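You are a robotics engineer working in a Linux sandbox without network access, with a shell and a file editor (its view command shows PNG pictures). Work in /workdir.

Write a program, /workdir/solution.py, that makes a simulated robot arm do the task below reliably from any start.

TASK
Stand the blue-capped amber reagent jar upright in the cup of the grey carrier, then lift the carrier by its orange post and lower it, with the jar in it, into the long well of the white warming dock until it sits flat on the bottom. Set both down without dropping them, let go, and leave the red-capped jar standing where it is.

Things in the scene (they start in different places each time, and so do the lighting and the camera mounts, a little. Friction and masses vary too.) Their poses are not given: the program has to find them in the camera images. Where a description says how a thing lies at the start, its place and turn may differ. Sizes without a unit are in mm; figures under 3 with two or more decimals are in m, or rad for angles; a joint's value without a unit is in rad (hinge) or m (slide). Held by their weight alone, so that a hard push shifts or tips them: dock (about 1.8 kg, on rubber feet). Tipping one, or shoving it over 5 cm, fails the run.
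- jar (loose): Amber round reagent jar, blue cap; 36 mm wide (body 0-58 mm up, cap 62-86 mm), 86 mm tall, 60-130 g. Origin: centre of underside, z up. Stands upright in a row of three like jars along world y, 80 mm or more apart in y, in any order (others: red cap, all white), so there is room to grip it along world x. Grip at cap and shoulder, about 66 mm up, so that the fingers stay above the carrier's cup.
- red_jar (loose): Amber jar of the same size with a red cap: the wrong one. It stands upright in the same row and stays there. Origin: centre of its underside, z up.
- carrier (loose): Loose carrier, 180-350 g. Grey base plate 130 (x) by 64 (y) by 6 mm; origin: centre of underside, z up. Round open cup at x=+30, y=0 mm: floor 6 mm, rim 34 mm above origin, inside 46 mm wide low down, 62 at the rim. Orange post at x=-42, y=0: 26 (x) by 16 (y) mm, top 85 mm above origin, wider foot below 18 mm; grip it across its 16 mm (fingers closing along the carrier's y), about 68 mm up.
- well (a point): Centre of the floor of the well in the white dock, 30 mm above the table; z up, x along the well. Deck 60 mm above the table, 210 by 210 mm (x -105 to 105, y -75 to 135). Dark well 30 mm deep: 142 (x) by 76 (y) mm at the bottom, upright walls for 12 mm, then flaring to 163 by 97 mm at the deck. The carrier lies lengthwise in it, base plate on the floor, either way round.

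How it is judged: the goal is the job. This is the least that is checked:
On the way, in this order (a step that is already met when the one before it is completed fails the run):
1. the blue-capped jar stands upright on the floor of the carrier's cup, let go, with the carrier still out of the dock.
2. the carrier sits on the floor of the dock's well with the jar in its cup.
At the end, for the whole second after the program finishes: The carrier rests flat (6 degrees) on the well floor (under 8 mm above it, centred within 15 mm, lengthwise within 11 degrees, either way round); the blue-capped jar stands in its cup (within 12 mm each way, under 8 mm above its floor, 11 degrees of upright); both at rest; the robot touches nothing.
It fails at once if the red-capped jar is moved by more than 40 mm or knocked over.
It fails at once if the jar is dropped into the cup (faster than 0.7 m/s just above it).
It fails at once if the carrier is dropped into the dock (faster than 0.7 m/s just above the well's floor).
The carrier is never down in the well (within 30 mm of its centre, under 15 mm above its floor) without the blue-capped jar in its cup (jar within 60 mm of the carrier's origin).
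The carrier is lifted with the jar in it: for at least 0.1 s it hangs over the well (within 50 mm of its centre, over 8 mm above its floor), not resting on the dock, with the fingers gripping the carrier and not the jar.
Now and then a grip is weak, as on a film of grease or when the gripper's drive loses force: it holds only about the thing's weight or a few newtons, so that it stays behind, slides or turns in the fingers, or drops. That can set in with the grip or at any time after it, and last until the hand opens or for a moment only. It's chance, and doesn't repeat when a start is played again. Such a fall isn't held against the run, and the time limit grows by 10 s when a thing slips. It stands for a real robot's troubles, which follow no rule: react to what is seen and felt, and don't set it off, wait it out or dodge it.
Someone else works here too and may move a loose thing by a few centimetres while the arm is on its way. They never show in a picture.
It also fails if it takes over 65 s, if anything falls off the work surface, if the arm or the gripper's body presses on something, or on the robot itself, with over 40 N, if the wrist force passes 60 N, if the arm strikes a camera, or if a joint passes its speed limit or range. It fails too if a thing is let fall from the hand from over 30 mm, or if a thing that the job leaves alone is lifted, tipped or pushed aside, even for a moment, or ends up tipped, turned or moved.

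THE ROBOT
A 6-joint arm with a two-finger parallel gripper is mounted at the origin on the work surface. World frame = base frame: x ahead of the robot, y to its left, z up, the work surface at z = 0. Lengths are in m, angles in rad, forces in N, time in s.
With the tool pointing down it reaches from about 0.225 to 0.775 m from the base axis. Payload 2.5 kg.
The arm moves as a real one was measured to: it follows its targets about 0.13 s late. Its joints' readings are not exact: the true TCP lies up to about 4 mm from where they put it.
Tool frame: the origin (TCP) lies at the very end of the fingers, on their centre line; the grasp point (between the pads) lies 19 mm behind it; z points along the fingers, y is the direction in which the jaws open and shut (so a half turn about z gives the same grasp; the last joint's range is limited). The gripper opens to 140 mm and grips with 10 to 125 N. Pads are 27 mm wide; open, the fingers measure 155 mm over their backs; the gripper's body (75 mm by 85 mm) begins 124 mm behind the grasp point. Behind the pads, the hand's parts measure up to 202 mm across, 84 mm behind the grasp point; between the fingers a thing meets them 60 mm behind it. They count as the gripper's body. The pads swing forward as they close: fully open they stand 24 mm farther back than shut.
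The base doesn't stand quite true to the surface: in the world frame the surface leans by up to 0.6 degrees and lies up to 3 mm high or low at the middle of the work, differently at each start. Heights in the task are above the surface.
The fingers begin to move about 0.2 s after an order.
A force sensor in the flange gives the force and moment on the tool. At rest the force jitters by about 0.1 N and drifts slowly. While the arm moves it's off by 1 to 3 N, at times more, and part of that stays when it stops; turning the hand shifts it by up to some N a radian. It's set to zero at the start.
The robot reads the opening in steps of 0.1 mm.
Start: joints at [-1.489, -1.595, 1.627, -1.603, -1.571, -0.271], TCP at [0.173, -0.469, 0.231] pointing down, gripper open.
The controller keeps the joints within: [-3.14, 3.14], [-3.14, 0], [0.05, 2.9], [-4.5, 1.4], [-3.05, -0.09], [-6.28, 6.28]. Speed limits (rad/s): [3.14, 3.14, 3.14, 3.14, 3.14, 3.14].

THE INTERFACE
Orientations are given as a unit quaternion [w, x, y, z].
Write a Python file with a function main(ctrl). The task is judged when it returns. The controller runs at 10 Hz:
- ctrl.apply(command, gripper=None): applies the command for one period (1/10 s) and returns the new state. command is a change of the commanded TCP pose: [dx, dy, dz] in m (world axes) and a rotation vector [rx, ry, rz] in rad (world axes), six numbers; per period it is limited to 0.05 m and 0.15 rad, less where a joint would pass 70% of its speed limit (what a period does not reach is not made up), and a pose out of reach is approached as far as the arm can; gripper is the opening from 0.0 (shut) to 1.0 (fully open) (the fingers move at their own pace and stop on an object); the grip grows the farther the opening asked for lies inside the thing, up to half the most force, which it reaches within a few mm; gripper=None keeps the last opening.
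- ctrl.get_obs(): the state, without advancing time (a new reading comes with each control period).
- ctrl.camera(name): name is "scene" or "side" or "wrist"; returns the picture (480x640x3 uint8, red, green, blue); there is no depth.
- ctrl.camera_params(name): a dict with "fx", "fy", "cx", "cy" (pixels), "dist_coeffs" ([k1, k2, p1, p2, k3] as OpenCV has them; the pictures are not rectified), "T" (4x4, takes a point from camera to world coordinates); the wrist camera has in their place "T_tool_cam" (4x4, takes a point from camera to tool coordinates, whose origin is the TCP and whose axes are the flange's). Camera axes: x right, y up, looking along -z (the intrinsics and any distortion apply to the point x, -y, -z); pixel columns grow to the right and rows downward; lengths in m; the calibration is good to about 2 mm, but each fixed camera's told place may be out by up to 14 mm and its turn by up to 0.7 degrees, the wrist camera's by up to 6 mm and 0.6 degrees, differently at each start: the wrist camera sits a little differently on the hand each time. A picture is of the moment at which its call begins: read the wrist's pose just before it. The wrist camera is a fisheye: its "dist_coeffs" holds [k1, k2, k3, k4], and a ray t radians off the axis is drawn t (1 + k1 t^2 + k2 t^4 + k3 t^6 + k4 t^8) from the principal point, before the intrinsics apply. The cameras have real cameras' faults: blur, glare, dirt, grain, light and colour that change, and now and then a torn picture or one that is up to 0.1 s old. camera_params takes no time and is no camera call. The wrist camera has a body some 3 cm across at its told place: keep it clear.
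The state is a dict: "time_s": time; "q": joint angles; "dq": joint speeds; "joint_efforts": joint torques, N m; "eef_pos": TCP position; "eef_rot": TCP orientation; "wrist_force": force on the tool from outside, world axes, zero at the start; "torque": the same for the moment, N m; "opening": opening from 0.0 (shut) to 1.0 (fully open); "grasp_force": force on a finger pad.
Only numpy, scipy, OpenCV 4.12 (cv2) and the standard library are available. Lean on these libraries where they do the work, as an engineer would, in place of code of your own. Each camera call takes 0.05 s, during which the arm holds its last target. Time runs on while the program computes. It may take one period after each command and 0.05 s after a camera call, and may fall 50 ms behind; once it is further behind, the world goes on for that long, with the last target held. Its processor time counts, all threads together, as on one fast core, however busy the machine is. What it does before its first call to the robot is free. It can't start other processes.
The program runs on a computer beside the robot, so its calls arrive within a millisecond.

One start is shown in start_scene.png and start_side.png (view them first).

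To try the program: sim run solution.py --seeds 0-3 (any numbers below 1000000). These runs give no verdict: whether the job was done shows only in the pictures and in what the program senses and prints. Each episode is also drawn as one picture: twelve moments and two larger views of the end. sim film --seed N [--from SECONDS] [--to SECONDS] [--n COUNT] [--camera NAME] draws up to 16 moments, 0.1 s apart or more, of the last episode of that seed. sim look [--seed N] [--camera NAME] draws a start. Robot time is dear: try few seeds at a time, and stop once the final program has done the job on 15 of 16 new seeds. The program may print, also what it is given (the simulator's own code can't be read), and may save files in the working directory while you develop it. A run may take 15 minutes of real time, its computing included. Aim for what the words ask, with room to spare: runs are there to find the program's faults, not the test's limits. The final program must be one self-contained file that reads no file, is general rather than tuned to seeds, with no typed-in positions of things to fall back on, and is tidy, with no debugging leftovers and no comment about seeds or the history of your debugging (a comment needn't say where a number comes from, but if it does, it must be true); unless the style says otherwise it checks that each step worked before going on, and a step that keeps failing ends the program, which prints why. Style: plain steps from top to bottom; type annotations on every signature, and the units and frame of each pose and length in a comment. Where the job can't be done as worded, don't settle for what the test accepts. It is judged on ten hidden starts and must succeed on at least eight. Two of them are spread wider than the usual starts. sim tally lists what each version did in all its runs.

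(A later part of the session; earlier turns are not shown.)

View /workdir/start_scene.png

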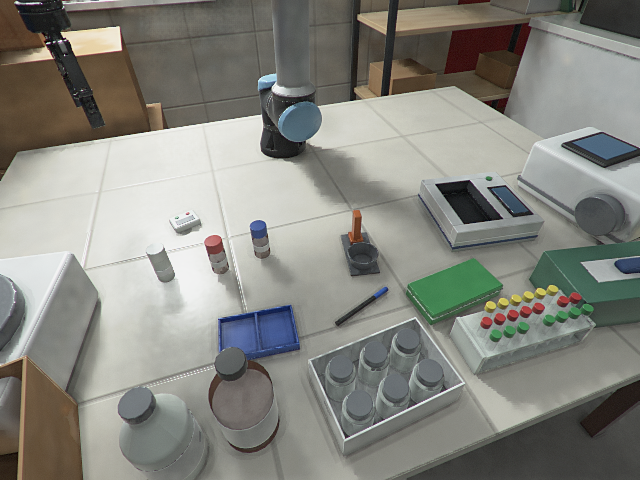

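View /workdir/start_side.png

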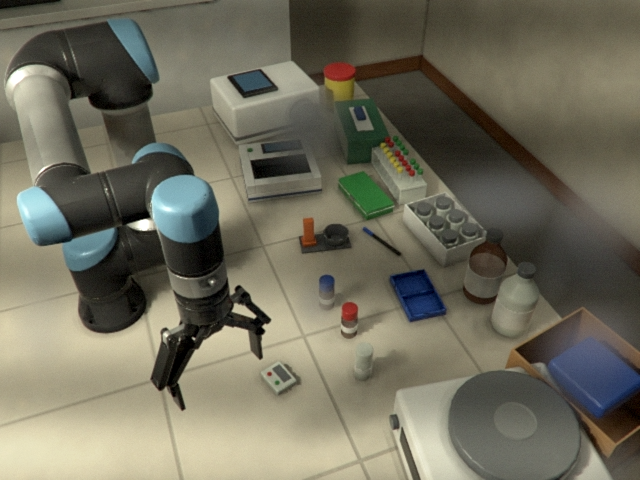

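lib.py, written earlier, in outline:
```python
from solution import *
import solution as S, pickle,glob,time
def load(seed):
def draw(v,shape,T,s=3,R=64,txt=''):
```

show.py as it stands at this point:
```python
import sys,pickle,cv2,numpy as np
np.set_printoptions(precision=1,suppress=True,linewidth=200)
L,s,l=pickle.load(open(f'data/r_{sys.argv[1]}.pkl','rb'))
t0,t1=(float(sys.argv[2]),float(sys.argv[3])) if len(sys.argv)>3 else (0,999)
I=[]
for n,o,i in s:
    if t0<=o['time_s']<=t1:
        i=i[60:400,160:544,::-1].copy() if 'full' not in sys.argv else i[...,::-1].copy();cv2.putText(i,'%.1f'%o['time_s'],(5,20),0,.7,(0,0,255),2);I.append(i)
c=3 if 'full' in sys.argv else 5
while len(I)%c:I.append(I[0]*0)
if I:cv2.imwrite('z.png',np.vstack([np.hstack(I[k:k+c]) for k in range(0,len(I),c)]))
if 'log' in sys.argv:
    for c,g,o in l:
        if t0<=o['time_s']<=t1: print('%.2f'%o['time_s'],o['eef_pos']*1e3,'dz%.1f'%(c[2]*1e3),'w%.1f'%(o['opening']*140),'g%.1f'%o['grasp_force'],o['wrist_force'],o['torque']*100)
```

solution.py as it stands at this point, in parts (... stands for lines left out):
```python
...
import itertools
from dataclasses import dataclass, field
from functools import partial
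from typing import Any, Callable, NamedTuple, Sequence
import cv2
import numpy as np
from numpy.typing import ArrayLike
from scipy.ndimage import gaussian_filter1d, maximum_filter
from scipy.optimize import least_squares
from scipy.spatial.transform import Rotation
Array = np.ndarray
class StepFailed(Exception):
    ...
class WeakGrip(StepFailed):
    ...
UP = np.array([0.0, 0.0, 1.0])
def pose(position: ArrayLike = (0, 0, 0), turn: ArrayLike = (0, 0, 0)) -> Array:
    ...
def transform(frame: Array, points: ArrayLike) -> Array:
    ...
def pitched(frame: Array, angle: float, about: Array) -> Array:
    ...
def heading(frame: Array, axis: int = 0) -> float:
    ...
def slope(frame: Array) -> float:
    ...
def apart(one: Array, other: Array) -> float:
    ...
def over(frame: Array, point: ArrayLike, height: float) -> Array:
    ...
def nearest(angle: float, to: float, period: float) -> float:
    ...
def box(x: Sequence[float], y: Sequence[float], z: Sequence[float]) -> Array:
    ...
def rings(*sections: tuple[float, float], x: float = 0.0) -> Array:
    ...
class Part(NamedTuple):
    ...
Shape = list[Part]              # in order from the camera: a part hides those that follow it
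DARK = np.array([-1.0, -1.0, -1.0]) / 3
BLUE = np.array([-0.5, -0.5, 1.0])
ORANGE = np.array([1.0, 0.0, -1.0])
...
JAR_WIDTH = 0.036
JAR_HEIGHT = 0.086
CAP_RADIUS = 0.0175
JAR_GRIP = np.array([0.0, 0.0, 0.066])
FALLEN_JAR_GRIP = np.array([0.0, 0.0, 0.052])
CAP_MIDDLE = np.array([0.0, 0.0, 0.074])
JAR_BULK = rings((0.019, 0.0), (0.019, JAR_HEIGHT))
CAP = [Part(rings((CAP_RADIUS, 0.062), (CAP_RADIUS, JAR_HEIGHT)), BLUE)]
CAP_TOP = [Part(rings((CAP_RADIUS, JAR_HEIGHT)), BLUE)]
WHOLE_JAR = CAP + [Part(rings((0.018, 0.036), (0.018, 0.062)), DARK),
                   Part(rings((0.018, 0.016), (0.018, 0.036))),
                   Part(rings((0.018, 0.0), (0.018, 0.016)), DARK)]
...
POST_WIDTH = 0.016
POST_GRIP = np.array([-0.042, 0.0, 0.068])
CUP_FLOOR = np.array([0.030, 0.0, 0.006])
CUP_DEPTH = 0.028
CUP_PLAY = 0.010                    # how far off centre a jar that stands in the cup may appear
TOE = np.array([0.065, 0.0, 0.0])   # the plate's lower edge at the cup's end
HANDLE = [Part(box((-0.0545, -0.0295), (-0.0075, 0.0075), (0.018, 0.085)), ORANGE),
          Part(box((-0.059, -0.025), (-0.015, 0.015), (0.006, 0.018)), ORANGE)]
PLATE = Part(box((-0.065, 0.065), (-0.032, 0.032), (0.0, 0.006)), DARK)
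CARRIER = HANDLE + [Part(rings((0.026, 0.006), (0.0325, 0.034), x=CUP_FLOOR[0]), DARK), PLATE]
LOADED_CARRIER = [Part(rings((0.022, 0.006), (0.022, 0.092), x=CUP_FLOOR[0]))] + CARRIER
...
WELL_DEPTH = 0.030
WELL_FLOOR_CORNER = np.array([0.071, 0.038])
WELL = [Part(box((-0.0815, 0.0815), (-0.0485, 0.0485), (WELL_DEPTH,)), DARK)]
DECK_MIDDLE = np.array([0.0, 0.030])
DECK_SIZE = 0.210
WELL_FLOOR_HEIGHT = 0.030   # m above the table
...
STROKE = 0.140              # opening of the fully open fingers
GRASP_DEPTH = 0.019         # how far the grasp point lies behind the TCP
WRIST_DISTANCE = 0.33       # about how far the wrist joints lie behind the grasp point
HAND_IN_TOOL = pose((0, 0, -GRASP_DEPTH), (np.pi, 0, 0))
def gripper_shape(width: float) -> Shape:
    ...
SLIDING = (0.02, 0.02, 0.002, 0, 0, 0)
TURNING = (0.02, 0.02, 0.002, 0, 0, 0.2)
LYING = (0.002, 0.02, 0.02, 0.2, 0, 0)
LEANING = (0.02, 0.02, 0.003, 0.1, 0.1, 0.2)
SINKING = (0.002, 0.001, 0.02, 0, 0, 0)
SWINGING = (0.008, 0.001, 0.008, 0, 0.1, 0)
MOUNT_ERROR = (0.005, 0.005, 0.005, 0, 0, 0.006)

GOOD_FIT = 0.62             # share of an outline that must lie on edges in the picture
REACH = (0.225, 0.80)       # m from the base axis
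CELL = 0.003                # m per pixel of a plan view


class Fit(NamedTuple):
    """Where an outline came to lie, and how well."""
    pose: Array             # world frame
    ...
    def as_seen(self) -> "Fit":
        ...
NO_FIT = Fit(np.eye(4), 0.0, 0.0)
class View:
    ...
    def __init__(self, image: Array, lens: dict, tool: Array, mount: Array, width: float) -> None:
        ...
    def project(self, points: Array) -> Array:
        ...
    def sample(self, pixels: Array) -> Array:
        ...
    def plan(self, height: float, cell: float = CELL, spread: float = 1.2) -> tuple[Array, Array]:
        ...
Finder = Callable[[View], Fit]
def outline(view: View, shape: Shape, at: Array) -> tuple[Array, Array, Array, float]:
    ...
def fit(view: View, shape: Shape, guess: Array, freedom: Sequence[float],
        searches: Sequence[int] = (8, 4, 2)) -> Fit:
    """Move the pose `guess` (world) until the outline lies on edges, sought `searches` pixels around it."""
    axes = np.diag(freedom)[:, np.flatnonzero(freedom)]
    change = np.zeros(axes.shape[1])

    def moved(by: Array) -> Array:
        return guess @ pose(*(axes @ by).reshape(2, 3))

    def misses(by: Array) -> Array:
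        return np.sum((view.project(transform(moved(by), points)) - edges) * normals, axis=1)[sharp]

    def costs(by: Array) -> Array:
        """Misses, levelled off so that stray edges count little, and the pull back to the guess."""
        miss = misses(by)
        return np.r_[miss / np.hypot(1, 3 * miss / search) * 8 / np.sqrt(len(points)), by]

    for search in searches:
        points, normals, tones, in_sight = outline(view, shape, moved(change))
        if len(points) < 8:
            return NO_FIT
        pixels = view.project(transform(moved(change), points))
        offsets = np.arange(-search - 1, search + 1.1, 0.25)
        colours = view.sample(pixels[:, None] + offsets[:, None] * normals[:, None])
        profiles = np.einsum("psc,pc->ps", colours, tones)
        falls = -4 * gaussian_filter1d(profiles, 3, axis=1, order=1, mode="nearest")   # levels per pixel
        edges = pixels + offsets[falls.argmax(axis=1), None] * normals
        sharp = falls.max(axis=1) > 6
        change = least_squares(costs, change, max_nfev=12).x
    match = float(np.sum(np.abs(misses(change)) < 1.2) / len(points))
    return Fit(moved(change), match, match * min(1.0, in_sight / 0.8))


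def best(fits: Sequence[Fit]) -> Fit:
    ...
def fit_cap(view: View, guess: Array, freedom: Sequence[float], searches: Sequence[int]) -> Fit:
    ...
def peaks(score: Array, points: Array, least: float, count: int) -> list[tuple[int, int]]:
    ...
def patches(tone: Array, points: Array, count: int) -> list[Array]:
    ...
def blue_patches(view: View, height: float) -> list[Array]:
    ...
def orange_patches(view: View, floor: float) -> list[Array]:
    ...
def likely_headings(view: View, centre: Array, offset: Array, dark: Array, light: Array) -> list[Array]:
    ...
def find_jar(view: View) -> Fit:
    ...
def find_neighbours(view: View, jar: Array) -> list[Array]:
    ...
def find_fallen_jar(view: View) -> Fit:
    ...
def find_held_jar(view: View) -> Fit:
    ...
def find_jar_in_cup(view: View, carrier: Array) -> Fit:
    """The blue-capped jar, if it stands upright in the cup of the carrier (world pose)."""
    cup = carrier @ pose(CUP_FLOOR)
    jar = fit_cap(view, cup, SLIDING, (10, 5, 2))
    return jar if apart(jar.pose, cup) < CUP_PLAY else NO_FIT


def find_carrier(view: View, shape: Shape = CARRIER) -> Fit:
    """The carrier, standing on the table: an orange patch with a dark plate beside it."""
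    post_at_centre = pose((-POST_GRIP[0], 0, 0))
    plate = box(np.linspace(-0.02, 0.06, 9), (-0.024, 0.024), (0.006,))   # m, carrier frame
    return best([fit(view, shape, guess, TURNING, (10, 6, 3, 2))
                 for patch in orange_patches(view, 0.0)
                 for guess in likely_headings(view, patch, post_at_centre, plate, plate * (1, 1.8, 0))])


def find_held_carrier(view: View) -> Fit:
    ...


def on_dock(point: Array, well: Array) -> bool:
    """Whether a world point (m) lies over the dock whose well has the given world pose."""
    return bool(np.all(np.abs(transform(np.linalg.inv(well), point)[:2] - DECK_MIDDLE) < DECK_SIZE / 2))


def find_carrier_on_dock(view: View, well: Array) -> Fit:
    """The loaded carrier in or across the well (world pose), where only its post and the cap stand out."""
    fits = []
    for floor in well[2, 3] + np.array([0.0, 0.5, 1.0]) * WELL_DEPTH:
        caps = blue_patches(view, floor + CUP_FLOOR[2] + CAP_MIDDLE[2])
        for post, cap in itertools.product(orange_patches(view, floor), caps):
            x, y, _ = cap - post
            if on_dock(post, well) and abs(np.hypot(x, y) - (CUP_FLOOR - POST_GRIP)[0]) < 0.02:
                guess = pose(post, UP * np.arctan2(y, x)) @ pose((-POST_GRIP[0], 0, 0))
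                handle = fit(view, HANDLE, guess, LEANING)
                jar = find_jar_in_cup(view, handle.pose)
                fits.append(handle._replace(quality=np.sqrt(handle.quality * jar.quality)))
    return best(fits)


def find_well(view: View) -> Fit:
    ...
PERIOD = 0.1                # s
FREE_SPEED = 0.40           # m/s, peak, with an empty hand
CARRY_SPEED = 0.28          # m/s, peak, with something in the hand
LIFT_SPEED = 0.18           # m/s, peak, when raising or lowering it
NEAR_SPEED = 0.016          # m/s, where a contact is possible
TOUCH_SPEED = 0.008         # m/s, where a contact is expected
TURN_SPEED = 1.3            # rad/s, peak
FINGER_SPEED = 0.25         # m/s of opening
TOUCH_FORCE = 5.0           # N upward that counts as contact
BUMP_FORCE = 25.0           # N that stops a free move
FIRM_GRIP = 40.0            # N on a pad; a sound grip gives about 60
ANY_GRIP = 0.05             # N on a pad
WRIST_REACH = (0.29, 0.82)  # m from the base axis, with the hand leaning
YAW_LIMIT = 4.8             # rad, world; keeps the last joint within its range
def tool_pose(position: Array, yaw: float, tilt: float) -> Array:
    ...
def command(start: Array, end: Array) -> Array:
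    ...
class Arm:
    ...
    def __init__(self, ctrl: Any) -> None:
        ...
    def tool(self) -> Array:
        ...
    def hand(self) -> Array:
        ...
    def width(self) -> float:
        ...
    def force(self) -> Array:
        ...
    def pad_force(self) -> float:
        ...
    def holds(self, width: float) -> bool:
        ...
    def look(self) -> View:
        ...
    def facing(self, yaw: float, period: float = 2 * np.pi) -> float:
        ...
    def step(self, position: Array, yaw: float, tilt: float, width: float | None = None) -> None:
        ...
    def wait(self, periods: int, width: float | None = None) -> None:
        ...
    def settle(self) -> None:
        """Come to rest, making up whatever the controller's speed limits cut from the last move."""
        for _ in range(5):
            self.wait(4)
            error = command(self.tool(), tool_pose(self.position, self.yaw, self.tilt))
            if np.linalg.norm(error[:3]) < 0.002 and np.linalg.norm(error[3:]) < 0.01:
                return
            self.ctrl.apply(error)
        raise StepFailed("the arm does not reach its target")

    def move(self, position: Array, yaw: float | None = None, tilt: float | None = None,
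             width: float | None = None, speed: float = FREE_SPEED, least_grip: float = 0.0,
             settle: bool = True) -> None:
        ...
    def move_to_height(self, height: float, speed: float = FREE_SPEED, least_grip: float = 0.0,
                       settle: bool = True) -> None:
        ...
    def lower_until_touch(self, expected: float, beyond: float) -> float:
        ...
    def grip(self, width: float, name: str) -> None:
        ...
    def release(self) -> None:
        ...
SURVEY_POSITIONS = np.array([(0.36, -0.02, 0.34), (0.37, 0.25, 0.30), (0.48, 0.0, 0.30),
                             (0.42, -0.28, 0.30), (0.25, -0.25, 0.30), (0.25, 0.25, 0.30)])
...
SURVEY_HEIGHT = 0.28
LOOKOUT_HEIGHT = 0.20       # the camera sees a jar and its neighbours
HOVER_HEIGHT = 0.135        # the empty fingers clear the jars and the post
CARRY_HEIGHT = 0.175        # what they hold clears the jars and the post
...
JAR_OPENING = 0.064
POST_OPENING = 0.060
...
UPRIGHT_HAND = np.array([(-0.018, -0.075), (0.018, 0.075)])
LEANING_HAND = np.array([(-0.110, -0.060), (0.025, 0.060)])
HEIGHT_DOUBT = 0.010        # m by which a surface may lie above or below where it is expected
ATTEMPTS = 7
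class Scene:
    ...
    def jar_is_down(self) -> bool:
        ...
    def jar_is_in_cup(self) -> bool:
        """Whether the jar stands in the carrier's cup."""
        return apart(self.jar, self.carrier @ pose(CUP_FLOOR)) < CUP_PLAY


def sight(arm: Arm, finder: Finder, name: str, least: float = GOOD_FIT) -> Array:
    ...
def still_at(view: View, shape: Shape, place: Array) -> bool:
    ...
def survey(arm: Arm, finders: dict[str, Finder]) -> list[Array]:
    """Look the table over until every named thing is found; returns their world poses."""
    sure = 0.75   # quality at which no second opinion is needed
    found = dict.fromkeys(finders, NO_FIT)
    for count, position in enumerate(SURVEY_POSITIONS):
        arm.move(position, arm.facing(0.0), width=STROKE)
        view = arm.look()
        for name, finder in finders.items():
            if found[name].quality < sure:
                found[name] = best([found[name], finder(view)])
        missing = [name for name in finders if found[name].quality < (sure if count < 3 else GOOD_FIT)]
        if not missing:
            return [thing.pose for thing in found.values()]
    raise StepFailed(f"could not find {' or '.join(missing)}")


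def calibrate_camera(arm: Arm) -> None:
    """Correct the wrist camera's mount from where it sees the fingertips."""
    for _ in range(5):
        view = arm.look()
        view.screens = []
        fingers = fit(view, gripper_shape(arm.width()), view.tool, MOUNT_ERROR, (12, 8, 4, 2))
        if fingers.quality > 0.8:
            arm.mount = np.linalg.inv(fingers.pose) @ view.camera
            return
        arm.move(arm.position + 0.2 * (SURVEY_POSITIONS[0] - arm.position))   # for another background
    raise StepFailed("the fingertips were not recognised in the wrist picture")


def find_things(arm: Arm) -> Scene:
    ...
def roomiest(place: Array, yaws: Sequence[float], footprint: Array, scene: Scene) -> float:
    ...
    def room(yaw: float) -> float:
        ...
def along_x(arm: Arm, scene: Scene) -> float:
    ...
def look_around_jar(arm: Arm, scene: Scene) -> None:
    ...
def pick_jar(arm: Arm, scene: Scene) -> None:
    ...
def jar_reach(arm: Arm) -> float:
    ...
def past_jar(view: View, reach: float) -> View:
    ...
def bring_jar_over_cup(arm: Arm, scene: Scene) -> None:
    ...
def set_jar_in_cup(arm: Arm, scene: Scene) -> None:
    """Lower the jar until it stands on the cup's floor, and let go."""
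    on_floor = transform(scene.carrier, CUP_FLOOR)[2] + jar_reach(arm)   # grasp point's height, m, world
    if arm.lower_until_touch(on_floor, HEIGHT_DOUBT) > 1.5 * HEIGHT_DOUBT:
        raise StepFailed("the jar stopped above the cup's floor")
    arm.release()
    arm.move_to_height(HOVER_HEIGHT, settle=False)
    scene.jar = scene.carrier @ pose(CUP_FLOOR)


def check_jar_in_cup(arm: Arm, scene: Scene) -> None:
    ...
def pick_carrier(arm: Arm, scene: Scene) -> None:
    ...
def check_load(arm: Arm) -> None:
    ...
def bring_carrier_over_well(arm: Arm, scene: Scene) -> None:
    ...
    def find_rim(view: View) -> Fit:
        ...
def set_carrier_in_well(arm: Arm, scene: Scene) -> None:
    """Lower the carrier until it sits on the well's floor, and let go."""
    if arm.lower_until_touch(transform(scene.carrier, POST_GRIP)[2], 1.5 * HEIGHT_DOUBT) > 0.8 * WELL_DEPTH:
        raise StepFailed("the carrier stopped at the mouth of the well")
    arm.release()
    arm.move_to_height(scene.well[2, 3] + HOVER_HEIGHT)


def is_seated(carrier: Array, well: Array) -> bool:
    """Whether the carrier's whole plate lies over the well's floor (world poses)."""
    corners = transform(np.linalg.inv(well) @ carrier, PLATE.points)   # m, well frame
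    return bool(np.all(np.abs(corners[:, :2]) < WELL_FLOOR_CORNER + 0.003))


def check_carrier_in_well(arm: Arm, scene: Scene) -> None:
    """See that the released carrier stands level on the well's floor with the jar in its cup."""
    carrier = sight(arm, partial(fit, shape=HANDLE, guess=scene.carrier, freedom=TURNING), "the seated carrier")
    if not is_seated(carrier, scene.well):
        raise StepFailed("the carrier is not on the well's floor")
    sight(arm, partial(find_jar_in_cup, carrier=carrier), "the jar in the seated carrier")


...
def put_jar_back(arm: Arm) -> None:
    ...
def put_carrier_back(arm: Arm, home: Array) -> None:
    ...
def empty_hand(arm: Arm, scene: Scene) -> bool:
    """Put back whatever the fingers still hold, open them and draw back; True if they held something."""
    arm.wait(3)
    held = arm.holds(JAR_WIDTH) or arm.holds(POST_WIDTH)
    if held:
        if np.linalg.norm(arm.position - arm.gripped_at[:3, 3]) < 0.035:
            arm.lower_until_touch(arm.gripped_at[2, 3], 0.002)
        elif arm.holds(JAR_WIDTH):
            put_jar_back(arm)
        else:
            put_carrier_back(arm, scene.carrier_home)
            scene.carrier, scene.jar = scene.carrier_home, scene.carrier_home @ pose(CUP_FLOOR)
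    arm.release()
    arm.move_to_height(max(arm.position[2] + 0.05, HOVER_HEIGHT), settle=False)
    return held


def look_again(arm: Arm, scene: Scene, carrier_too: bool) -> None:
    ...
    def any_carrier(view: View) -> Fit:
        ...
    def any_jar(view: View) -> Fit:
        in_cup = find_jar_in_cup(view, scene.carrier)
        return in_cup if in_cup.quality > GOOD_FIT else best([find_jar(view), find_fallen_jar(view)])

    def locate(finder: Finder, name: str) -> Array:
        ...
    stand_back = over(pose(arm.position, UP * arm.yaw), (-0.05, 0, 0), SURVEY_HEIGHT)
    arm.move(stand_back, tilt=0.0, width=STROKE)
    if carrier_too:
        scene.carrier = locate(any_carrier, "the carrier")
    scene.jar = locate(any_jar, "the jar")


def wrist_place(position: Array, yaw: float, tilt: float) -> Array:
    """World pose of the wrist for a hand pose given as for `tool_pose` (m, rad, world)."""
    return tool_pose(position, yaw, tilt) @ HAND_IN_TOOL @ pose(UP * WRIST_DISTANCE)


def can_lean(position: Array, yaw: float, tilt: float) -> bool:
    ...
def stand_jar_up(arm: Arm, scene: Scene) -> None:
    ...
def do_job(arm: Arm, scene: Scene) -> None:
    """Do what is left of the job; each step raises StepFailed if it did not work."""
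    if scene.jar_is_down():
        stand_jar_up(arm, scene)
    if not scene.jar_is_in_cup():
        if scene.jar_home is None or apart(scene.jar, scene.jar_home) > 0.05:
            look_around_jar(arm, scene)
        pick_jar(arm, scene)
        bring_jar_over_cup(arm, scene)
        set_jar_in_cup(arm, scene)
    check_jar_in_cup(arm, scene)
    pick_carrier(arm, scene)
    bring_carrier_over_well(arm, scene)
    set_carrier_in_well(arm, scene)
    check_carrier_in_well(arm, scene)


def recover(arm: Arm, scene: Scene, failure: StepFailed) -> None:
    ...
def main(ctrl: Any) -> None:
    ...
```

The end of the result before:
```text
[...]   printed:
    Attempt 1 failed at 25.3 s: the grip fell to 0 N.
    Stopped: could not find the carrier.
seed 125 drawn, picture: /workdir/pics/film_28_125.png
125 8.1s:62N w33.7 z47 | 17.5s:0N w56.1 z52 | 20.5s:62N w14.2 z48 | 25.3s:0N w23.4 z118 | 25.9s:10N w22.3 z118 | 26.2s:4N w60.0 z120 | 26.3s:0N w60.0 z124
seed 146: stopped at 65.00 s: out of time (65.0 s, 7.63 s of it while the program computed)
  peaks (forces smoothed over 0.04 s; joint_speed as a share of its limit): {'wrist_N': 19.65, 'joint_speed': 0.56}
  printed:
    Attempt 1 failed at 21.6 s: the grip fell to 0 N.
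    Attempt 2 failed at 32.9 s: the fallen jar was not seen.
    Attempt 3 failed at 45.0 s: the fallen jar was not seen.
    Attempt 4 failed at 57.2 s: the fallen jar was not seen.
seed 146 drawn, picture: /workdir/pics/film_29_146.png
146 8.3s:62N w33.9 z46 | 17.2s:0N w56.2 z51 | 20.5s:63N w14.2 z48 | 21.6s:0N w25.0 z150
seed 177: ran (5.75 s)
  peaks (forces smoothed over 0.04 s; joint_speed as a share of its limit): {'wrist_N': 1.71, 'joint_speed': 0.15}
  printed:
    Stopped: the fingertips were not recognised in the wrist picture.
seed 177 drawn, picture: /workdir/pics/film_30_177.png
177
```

```bash
cd /workdir; python3 - <<'E'
from lib import *
def im(v):
    i=v.image[...,::-1].astype(np.uint8).copy();cv2.putText(i,'%.1f'%v.t,(5,20),0,.7,(0,0,255),2);return i
A=[v for v in load(125) if v.t>24.9][:3];B=[v for v in load(146) if v.t>21.6][:4];C=load(177)
sheet([im(v) for v in A+B+C[:2]],3)
L,s,l=pickle.load(open('data/r_177.pkl','rb'));I=[]
for n,o,i in s:
    v=View(i,L,pose(o['eef_pos'],Rotation.from_quat(o['eef_rot'],scalar_first=True).as_rotvec()),L['T_tool_cam']@np.diag([1,-1,-1,1]),.14);v.screens=[]
    h=fit(v,gripper_shape(.14),v.tool,MOUNT_ERROR,(12,8,4,2));print(h.quality,(np.linalg.inv(v.tool)@h.pose)[:3,3]*1e3)
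E
python3 show.py 125 24.5 26.6 log; python3 - <<'E'
import os;os.chdir('/workdir')
from lib import *
def im(v):
    i=v.image[...,::-1].astype(np.uint8).copy();cv2.putText(i,'%.1f'%v.t,(5,20),0,.7,(0,0,255),2);return i
A=[v for v in load(125) if v.t>24.9][:3];B=[v for v in load(146) if v.t>21.6][:4];C=load(177)
sheet([im(v) for v in A+B+C[:2]],3)
E
```

View /workdir/z.png

```text
0.7213114754098361 [-0.2  1.  -1.6]
0.7540983606557377 [ 1.   1.2 -1.4]
0.6885245901639344 [-0.5  1.1 -1.8]
0.6885245901639344 [-0.5  1.  -1.7]
0.6721311475409836 [ 1.   1.2 -1.4]
24.58 [407.  307.  144.5] dz-11.7 w14.2 g61.3 [-1.8 -3.3 -0.7] [-3.  -9.2 -1.1]
24.68 [406.9 307.  134.2] dz-9.4 w14.2 g61.2 [ 0.3 -3.2 -2.3] [-2.8 -8.4 -2. ]
24.78 [406.7 306.9 125.1] dz-3.6 w14.2 g61.2 [-1.5 -3.3 -1.9] [-4.7 -8.9 -0.9]
24.88 [406.7 306.9 120. ] dz0.0 w14.2 g61.2 [-1.3 -3.1 -3. ] [-3.4 -9.8 -0.7]
24.98 [406.7 306.9 118.5] dz0.0 w14.2 g61.2 [-0.9 -3.4 -2.7] [ -4.  -10.7  -0.6]
25.08 [406.8 306.9 118.2] dz0.0 w14.2 g61.2 [-1.1 -3.8 -2.4] [ -5.3 -10.3  -0.6]
25.18 [406.8 306.9 118.1] dz0.0 w14.2 g61.2 [-1.2 -3.8 -2.4] [-3.7 -9.8  0.1]
25.33 [406.9 307.  118.1] dz-1.1 w23.4 g0.0 [-1.3 -4.2  0.3] [-2.9  1.8 -0. ]
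25.43 [407.  306.8 117.5] dz0.0 w25.0 g0.2 [-1.5 -3.7 -1. ] [-8.6 11.9 -0.2]
25.53 [407.  306.9 117.2] dz0.0 w25.0 g0.0 [-0.6 -3.2 -0.1] [-1.5  1.  -0.4]
25.63 [407.  306.9 117.1] dz0.0 w25.0 g0.0 [-0.6 -3.2 -0.3] [-2.   1.6 -1.3]
25.73 [407.3 307.1 117.5] dz0.0 w2.6 g0.2 [-0.3 -2.8  0.2] [ 12.1 -10.    0.2]
25.83 [407.2 307.  117.3] dz0.0 w0.0 g1.1 [-1.1 -3.1  2.3] [14.9 -5.2 -0.4]
25.93 [407.7 307.8 118. ] dz0.0 w22.3 g10.0 [-3.2  4.4 20.3] [255.9  79.2  -6.2]
26.03 [408.1 308.5 119.2] dz0.0 w47.3 g12.7 [-5.6  3.7 27.4] [173.  147.9  -9.1]
26.13 [407.9 307.8 119. ] dz0.0 w60.0 g10.8 [-4.9  0.  23.6] [ 59.9 132.   -8.8]
26.23 [407.6 307.5 119.6] dz7.3 w60.0 g3.7 [-3.3 -2.2  7.9] [37.2 63.5 -4.4]
26.33 [406.8 306.8 124.4] dz17.7 w60.0 g0.0 [-1.5 -2.7 -1.9] [-1.1  3.2  0.7]
26.43 [407.  306.9 138.3] dz17.7 w60.0 g0.0 [-2.7 -2.   0. ] [-2.3  1.4 -1.3]
26.53 [407.4 307.  153.9] dz7.3 w60.0 g0.0 [-0.4 -4.4 -0.3] [-3.1  1.3 -1.4]
```

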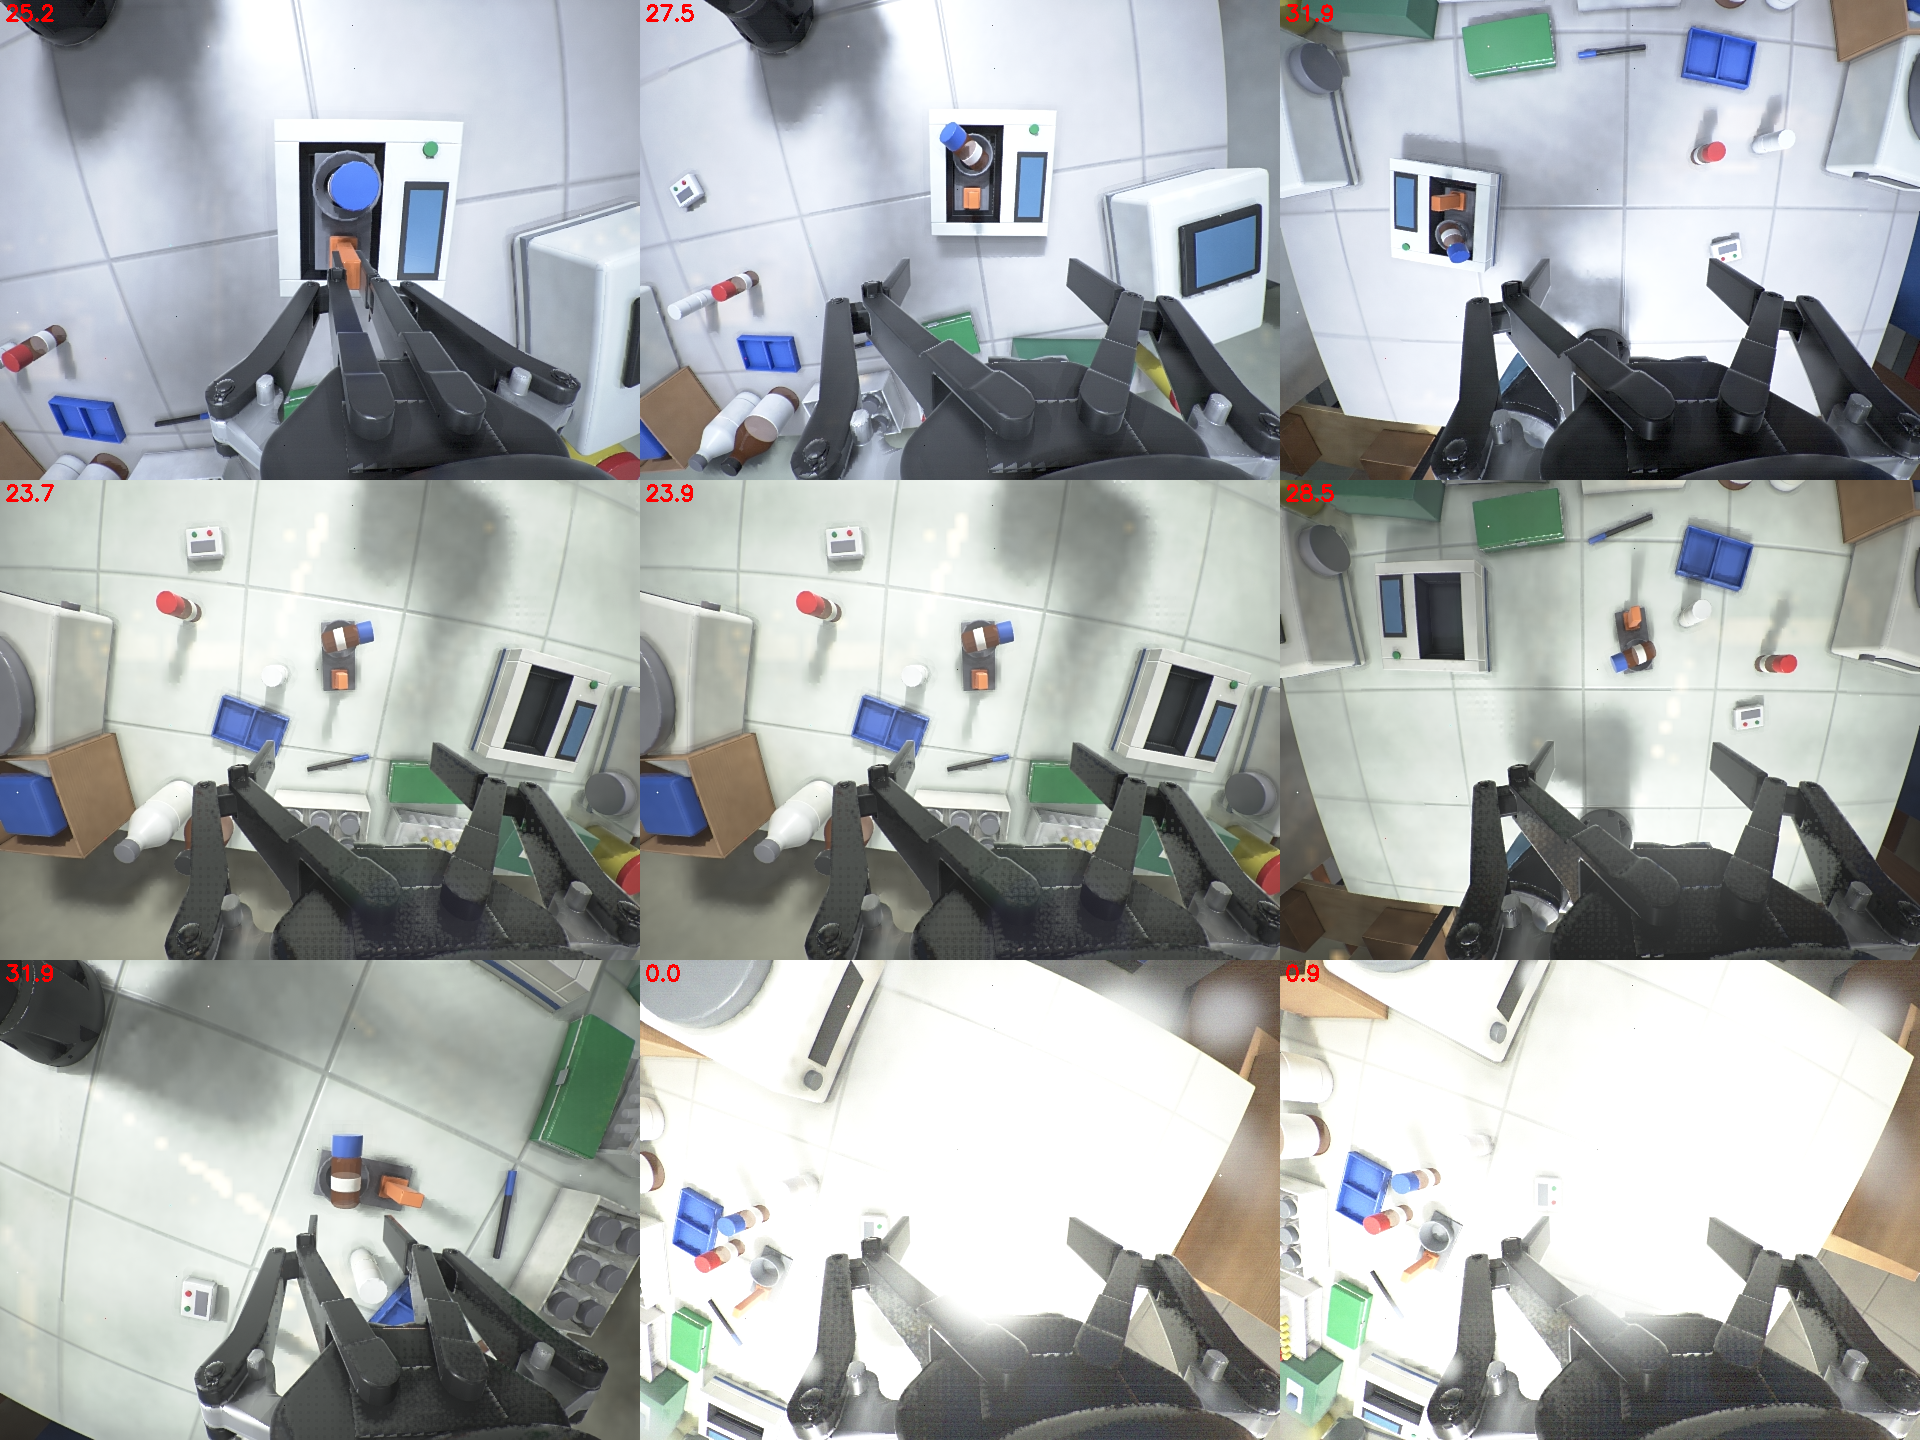

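```bash
cd /workdir; python3 - <<'E'
s=open('solution.py').read()
def R(a,b):
    global s
    assert s.count(a)==1,(s.count(a),a)
    s=s.replace(a,b)
R('''    change = np.zeros(axes.shape[1])
''','''    change = np.zeros(axes.shape[1] + 1)   # the free coordinates, then the bleed
''')
R("(axes @ by).reshape","(axes @ by[:-1]).reshape")
R('''        return np.sum((view.project(transform(moved(by), points)) - edges) * normals, axis=1)[sharp]
''','''        bleed = 0.25 + np.tanh(by[-1] / 2)   # pixels by which bright surroundings eat into the outline
        return np.sum((view.project(transform(moved(by), points)) - edges) * normals, axis=1)[sharp] - bleed
''')
R('''def find_carrier(view''','''def find_leaning_jar(view: View, carrier: Array) -> Fit:
    """The blue-capped jar, roughly, if it leans on the rim of the cup of the carrier (world pose)."""
    cup = transform(carrier, CUP_FLOOR)   # m, world
    rise = 0.060                          # m from the cup's floor up to a leaning jar's cap
    for patch in blue_patches(view, cup[2] + rise):
        aside = np.linalg.norm((patch - cup)[:2])
        if CUP_PLAY < aside < 0.055:
            return Fit(pose(cup, np.cross(UP, patch - cup) / aside * np.arctan2(aside, rise)), 0.8, 0.8)
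    return NO_FIT


def find_carrier(view''')
a=s.index("def is_seated");b=s.index("def check_carrier_in_well");seated=s[a:b];s=s[:a]+s[b:]
R("def find_carrier_on_dock(",seated+"def find_carrier_on_dock(")
R('''    """The loaded carrier in or across the well (world pose), where only its post and the cap stand out."""
    fits = []
''','''    """The carrier in or across the well (world pose), where only its post and the jar's cap stand out."""
    seated = best([fit(view, HANDLE, well @ pose(turn=UP * yaw), TURNING) for yaw in (0.0, np.pi)])
    if seated.quality > SURE_FIT and is_seated(seated.pose, well):
        return seated
    fits = []
''')
R("REACH = (0.225, 0.80) ","SURE_FIT = 0.75             # the share at which no second opinion is needed\nREACH = (0.225, 0.80) ")
R("    sure = 0.75   # quality at which no second opinion is needed\n","")
R("quality < sure:","quality < SURE_FIT:");R("(sure if count","(SURE_FIT if count")
R("fingers.quality > 0.8:","fingers.quality > (0.85 if count < 2 else GOOD_FIT):")
R('''    for _ in range(5):
        view = arm.look()
        view.screens''','''    for count in range(5):
        view = arm.look()
        view.screens''')
R('''        return in_cup if in_cup.quality > GOOD_FIT else best([find_jar(view), find_fallen_jar(view)])
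''','''        if in_cup.quality > GOOD_FIT:
            return in_cup
        standing = find_jar(view)
        if apart(standing.pose, scene.carrier @ pose(CUP_FLOOR)) < 0.048:   # m: no room to stand this near
            standing = NO_FIT
        return best([standing, find_fallen_jar(view), find_leaning_jar(view, scene.carrier)])
''')
R('''        """Whether the jar stands in the carrier's cup."""
        return apart(self.jar, self.carrier @ pose(CUP_FLOOR)) < CUP_PLAY
''','''        """Whether the jar's foot is in the carrier's cup."""
        return apart(self.jar, self.carrier @ pose(CUP_FLOOR)) < CUP_PLAY

    def jar_leans_in_cup(self) -> bool:
        """Whether the jar is in the cup but not square to its floor."""
        return self.jar_is_in_cup() and self.jar[:3, 2] @ self.carrier[:3, 2] < 0.99
''')
R('''def wrist_place(''','''def nudge_jar_upright(arm: Arm, scene: Scene) -> None:
    """Push the leaning jar's cap toward the cup's middle with the shut fingers until it rights itself."""
    yaw = arm.facing(heading(scene.jar, 2) + np.pi / 2, np.pi)
    lean = pose(scene.jar[:3, 3], UP * heading(scene.jar, 2))   # on the cup's floor, x toward the cap
    start, end = (0.088, 0, 0.064), (0.032, 0, 0.084)           # grasp point, m, in that frame
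    arm.move(over(lean, start, scene.carrier[2, 3] + HOVER_HEIGHT), yaw, 0.0, width=0.0)
    arm.move(transform(lean, start), speed=LIFT_SPEED, settle=False)
    arm.move(transform(lean, end), speed=LIFT_SPEED / 3)
    arm.move_to_height(scene.carrier[2, 3] + HOVER_HEIGHT, settle=False)
    scene.jar = scene.carrier @ pose(CUP_FLOOR)


def wrist_place(''')
R('''        stand_jar_up(arm, scene)
''','''        stand_jar_up(arm, scene)
    if scene.jar_leans_in_cup():
        nudge_jar_upright(arm, scene)
''')
R('''    arm.release()
    arm.move_to_height(max(''','''    if not arm.holds(0.0):
        arm.release()
    arm.move_to_height(max(''')
R("Put back whatever the fingers still hold, open them and draw back; True if they held something.","Put back whatever the fingers still hold, let go and rise; True if they held something.")
open('solution.py','w').write(s)
E
for s in $(seq 100 249); do f=$(sim look --seed $s --camera wrist | cut -d' ' -f2); mv $f data/wrist_$s.png; done
cat > t8.py <<'E'
from lib import *
L,s,l=pickle.load(open('data/r_177.pkl','rb'));o=s[0][1];rows=[]
for sd in range(100,250):
    i=cv2.imread(f'data/wrist_{sd}.png')
    v=View(i[...,::-1],L,pose(o['eef_pos'],Rotation.from_quat(o['eef_rot'],scalar_first=True).as_rotvec()),L['T_tool_cam']@np.diag([1,-1,-1,1]),.14);v.screens=[]
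    h=fit(v,gripper_shape(.14),v.tool,MOUNT_ERROR,(12,8,4,2));g=cv2.cvtColor(i,cv2.COLOR_BGR2GRAY).astype(np.float32);p=i[60:240,260:480].reshape(-1,3).mean(0)
    rows.append([sd,h.quality*100,*(np.linalg.inv(v.tool)@h.pose)[:3,3]*1e3,p.mean(),p[0]-p[2],np.percentile(abs(cv2.Sobel(g,-1,1,0)),99.5),(g-cv2.medianBlur(g,5))[60:240,260:480].std()])
A=np.array(rows);print(A.mean(0),A.std(0),A.min(0),A.max(0),sep='\n');print(A[np.argsort(A[:,1])[:6]])
pick=[];
for c,sg,n in ((1,1,3),(5,1,2),(5,-1,3),(6,1,1),(6,-1,1),(7,1,3),(8,-1,1)): pick+=[int(x) for x in A[np.argsort(sg*A[:,c])[:n],0]]
pick=list(dict.fromkeys(pick))[:12];print(pick);I=[]
for sd in pick:
    i=cv2.imread(f'data/wrist_{sd}.png');cv2.putText(i,str(sd),(300,30),0,1,(0,0,255),2);I.append(i)
sheet(I,3)
E
python3 t8.py; python3 t5.py
```

View /workdir/z.png

```text
[174.5  98.   -0.9  -0.2   0.2 217.4  -7.2 361.9   2.6]
[43.3  6.2  2.7  2.7  2.6 19.6  9.  47.9  1.1]
[100.   48.3  -7.3  -8.4  -4.9 170.8 -44.2 234.    0.4]
[249.  100.    5.    5.3   6.2 255.   28.1 451.    8.2]
[[160.   48.3  -1.7   5.    0.6 254.9  -0.1 386.    0.7]
 [120.   53.4  -1.   -4.    2.  255.   -0.  445.    0.4]
 [143.   77.6  -2.2   0.3   3.7 255.   -0.  438.    0.7]
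 [241.   86.9  -4.6  -0.2   1.2 170.8 -11.8 269.    2.1]
 [118.   89.7  -0.4  -2.4   2.1 199.8   8.7 283.    2. ]
 [129.   91.5  -3.5  -3.2   1.7 211.1  -2.5 368.    3. ]]
[160, 120, 143, 241, 216, 150, 140, 184, 235, 189]
1 cal 1.00 jar 1.00 still 1.00 0.1 lying 0.61 reach 64.8 1.00 reach 68.8 0.97 car 0.88 (0.93 0.5 x0.81) (0.86 1.0 x0.86) car 0.95 1.00 still 0.90 0.7 load 1.00 [-1.4  0.4  3.3] seat 1.00 1.2 1.4 dock 1.00 [-0.9  0.8 -0.3] survey [1.0, 1.0]
2 cal 1.00 jar 0.95 still 0.98 0.5 lying 0.59 reach 65.9 1.00 reach 65.7 1.00 car 0.94 (0.93 0.4 x0.57) (0.92 0.3 x0.54) car 1.00 1.00 still 0.98 0.8 load 1.00 [-1.7  0.2  3.8] seat 1.00 2.2 0.6 dock 1.00 [-2.1 -0.6 -0.2] survey [1.0, 1.0]
3 cal 1.00 jar 0.97 still 1.00 0.6 lying 0.83 reach 67.9 1.00 reach 67.7 1.00 car 0.94 (1.00 0.5 x0.59) (0.94 1.2 x0.60) car 0.94 1.00 still 0.90 1.2 load 0.98 [-1.6  1.8  0.5] seat 0.94 1.6 0.6 dock 0.94 [-1.3  1.   0.2] survey [1.0, 1.0]
4 cal 1.00 jar 1.00 still 1.00 0.7 lying 0.51 reach 62.3 0.92 reach 62.6 1.00 car 0.91 (1.00 2.0 x0.92) (0.94 1.8 x0.81) car 0.97 1.00 still 0.95 0.2 load 1.00 [-1.3 -0.2  5.4] seat 1.00 1.9 0.3 dock 1.00 [ 1.8 -0.6  0.1] survey [0.97, 1.0]
5 cal 0.98 jar 1.00 still 1.00 0.6 lying 0.73 reach 174.0 0.00 reach 114.0 0.00 car 0.84 (0.86 1.2 x0.73) (0.85 1.2 x0.72) car 0.83 0.00 still 0.95 0.6 load 0.02 [-0.1  0.3  0.1] seat 0.00 0.0 0.0 dock 0.00 [-418.6 -223.5  -30.5] survey [1.0, 0.52]
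6 cal 0.95 jar 1.00 still 1.00 0.2 lying 0.51 reach 63.1 1.00 reach 63.1 1.00 car 0.94 (0.85 1.3 x0.64) (0.83 1.4 x0.51) car 0.95 1.00 still 0.92 0.4 load 0.98 [-0.  -1.2  3.9] seat 1.00 3.0 0.4 dock 1.00 [ 2.9 -1.   0.1] survey [1.0, 0.44]
7 cal 0.98 jar 1.00 still 1.00 1.0 lying 0.46 reach 65.7 1.00 reach 69.4 1.00 car 0.93 (1.00 0.8 x0.53) (0.90 0.9 x0.44) car 0.86 1.00 still 0.90 1.5 load 1.00 [-0.7  1.1  3.7] seat 0.97 0.7 2.0 dock 0.97 [-0.5  0.1 -0.2] survey [1.0, 0.52]
8 cal 1.00 jar 0.93 still 0.98 0.3 lying 0.57 reach 68.6 1.00 reach 65.4 1.00 car 0.80 (0.85 0.6 x0.56) (0.75 5.1 x0.50) car 0.83 1.00 still 0.90 0.9 load 1.00 [-1.1 -1.   2.2] seat 1.00 0.5 0.6 dock 1.00 [-0.4 -0.4 -0.1] survey [1.0, 1.0]
9 cal 1.00 jar 0.93 still 0.95 0.6 lying 0.52 reach 64.1 0.96 reach 64.1 0.96 car 0.92 (0.86 1.1 x0.63) (0.86 0.8 x0.49) car 0.94 1.00 still 0.93 0.5 load 1.00 [-0.4  0.9  1.3] seat 1.00 1.0 0.7 dock 1.00 [-0.9  0.3 -0.1] survey [0.93, 0.5]
10 cal 1.00 jar 1.00 still 1.00 0.6 lying 0.80 reach 64.3 1.00 reach 64.0 1.00 car 0.98 (1.00 1.0 x0.56) (0.86 1.4 x0.56) car 1.00 1.00 still 0.76 2.1 load 1.00 [0.1 0.7 4.7] seat 0.92 1.8 0.6 dock 0.92 [-1.7  0.7 -0.2] survey [0.93, 1.0]
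11 cal 1.00 jar 1.00 still 1.00 1.2 lying 0.56 reach 69.8 1.00 reach 69.8 1.00 car 0.96 (1.00 0.6 x0.59) (0.87 0.8 x0.47) car 0.89 1.00 still 0.80 0.7 load 1.00 [-1.2  0.6 -2.6] seat 1.00 1.2 0.2 dock 1.00 [ 0.2  1.2 -0.4] survey [1.0, 0.97]
```

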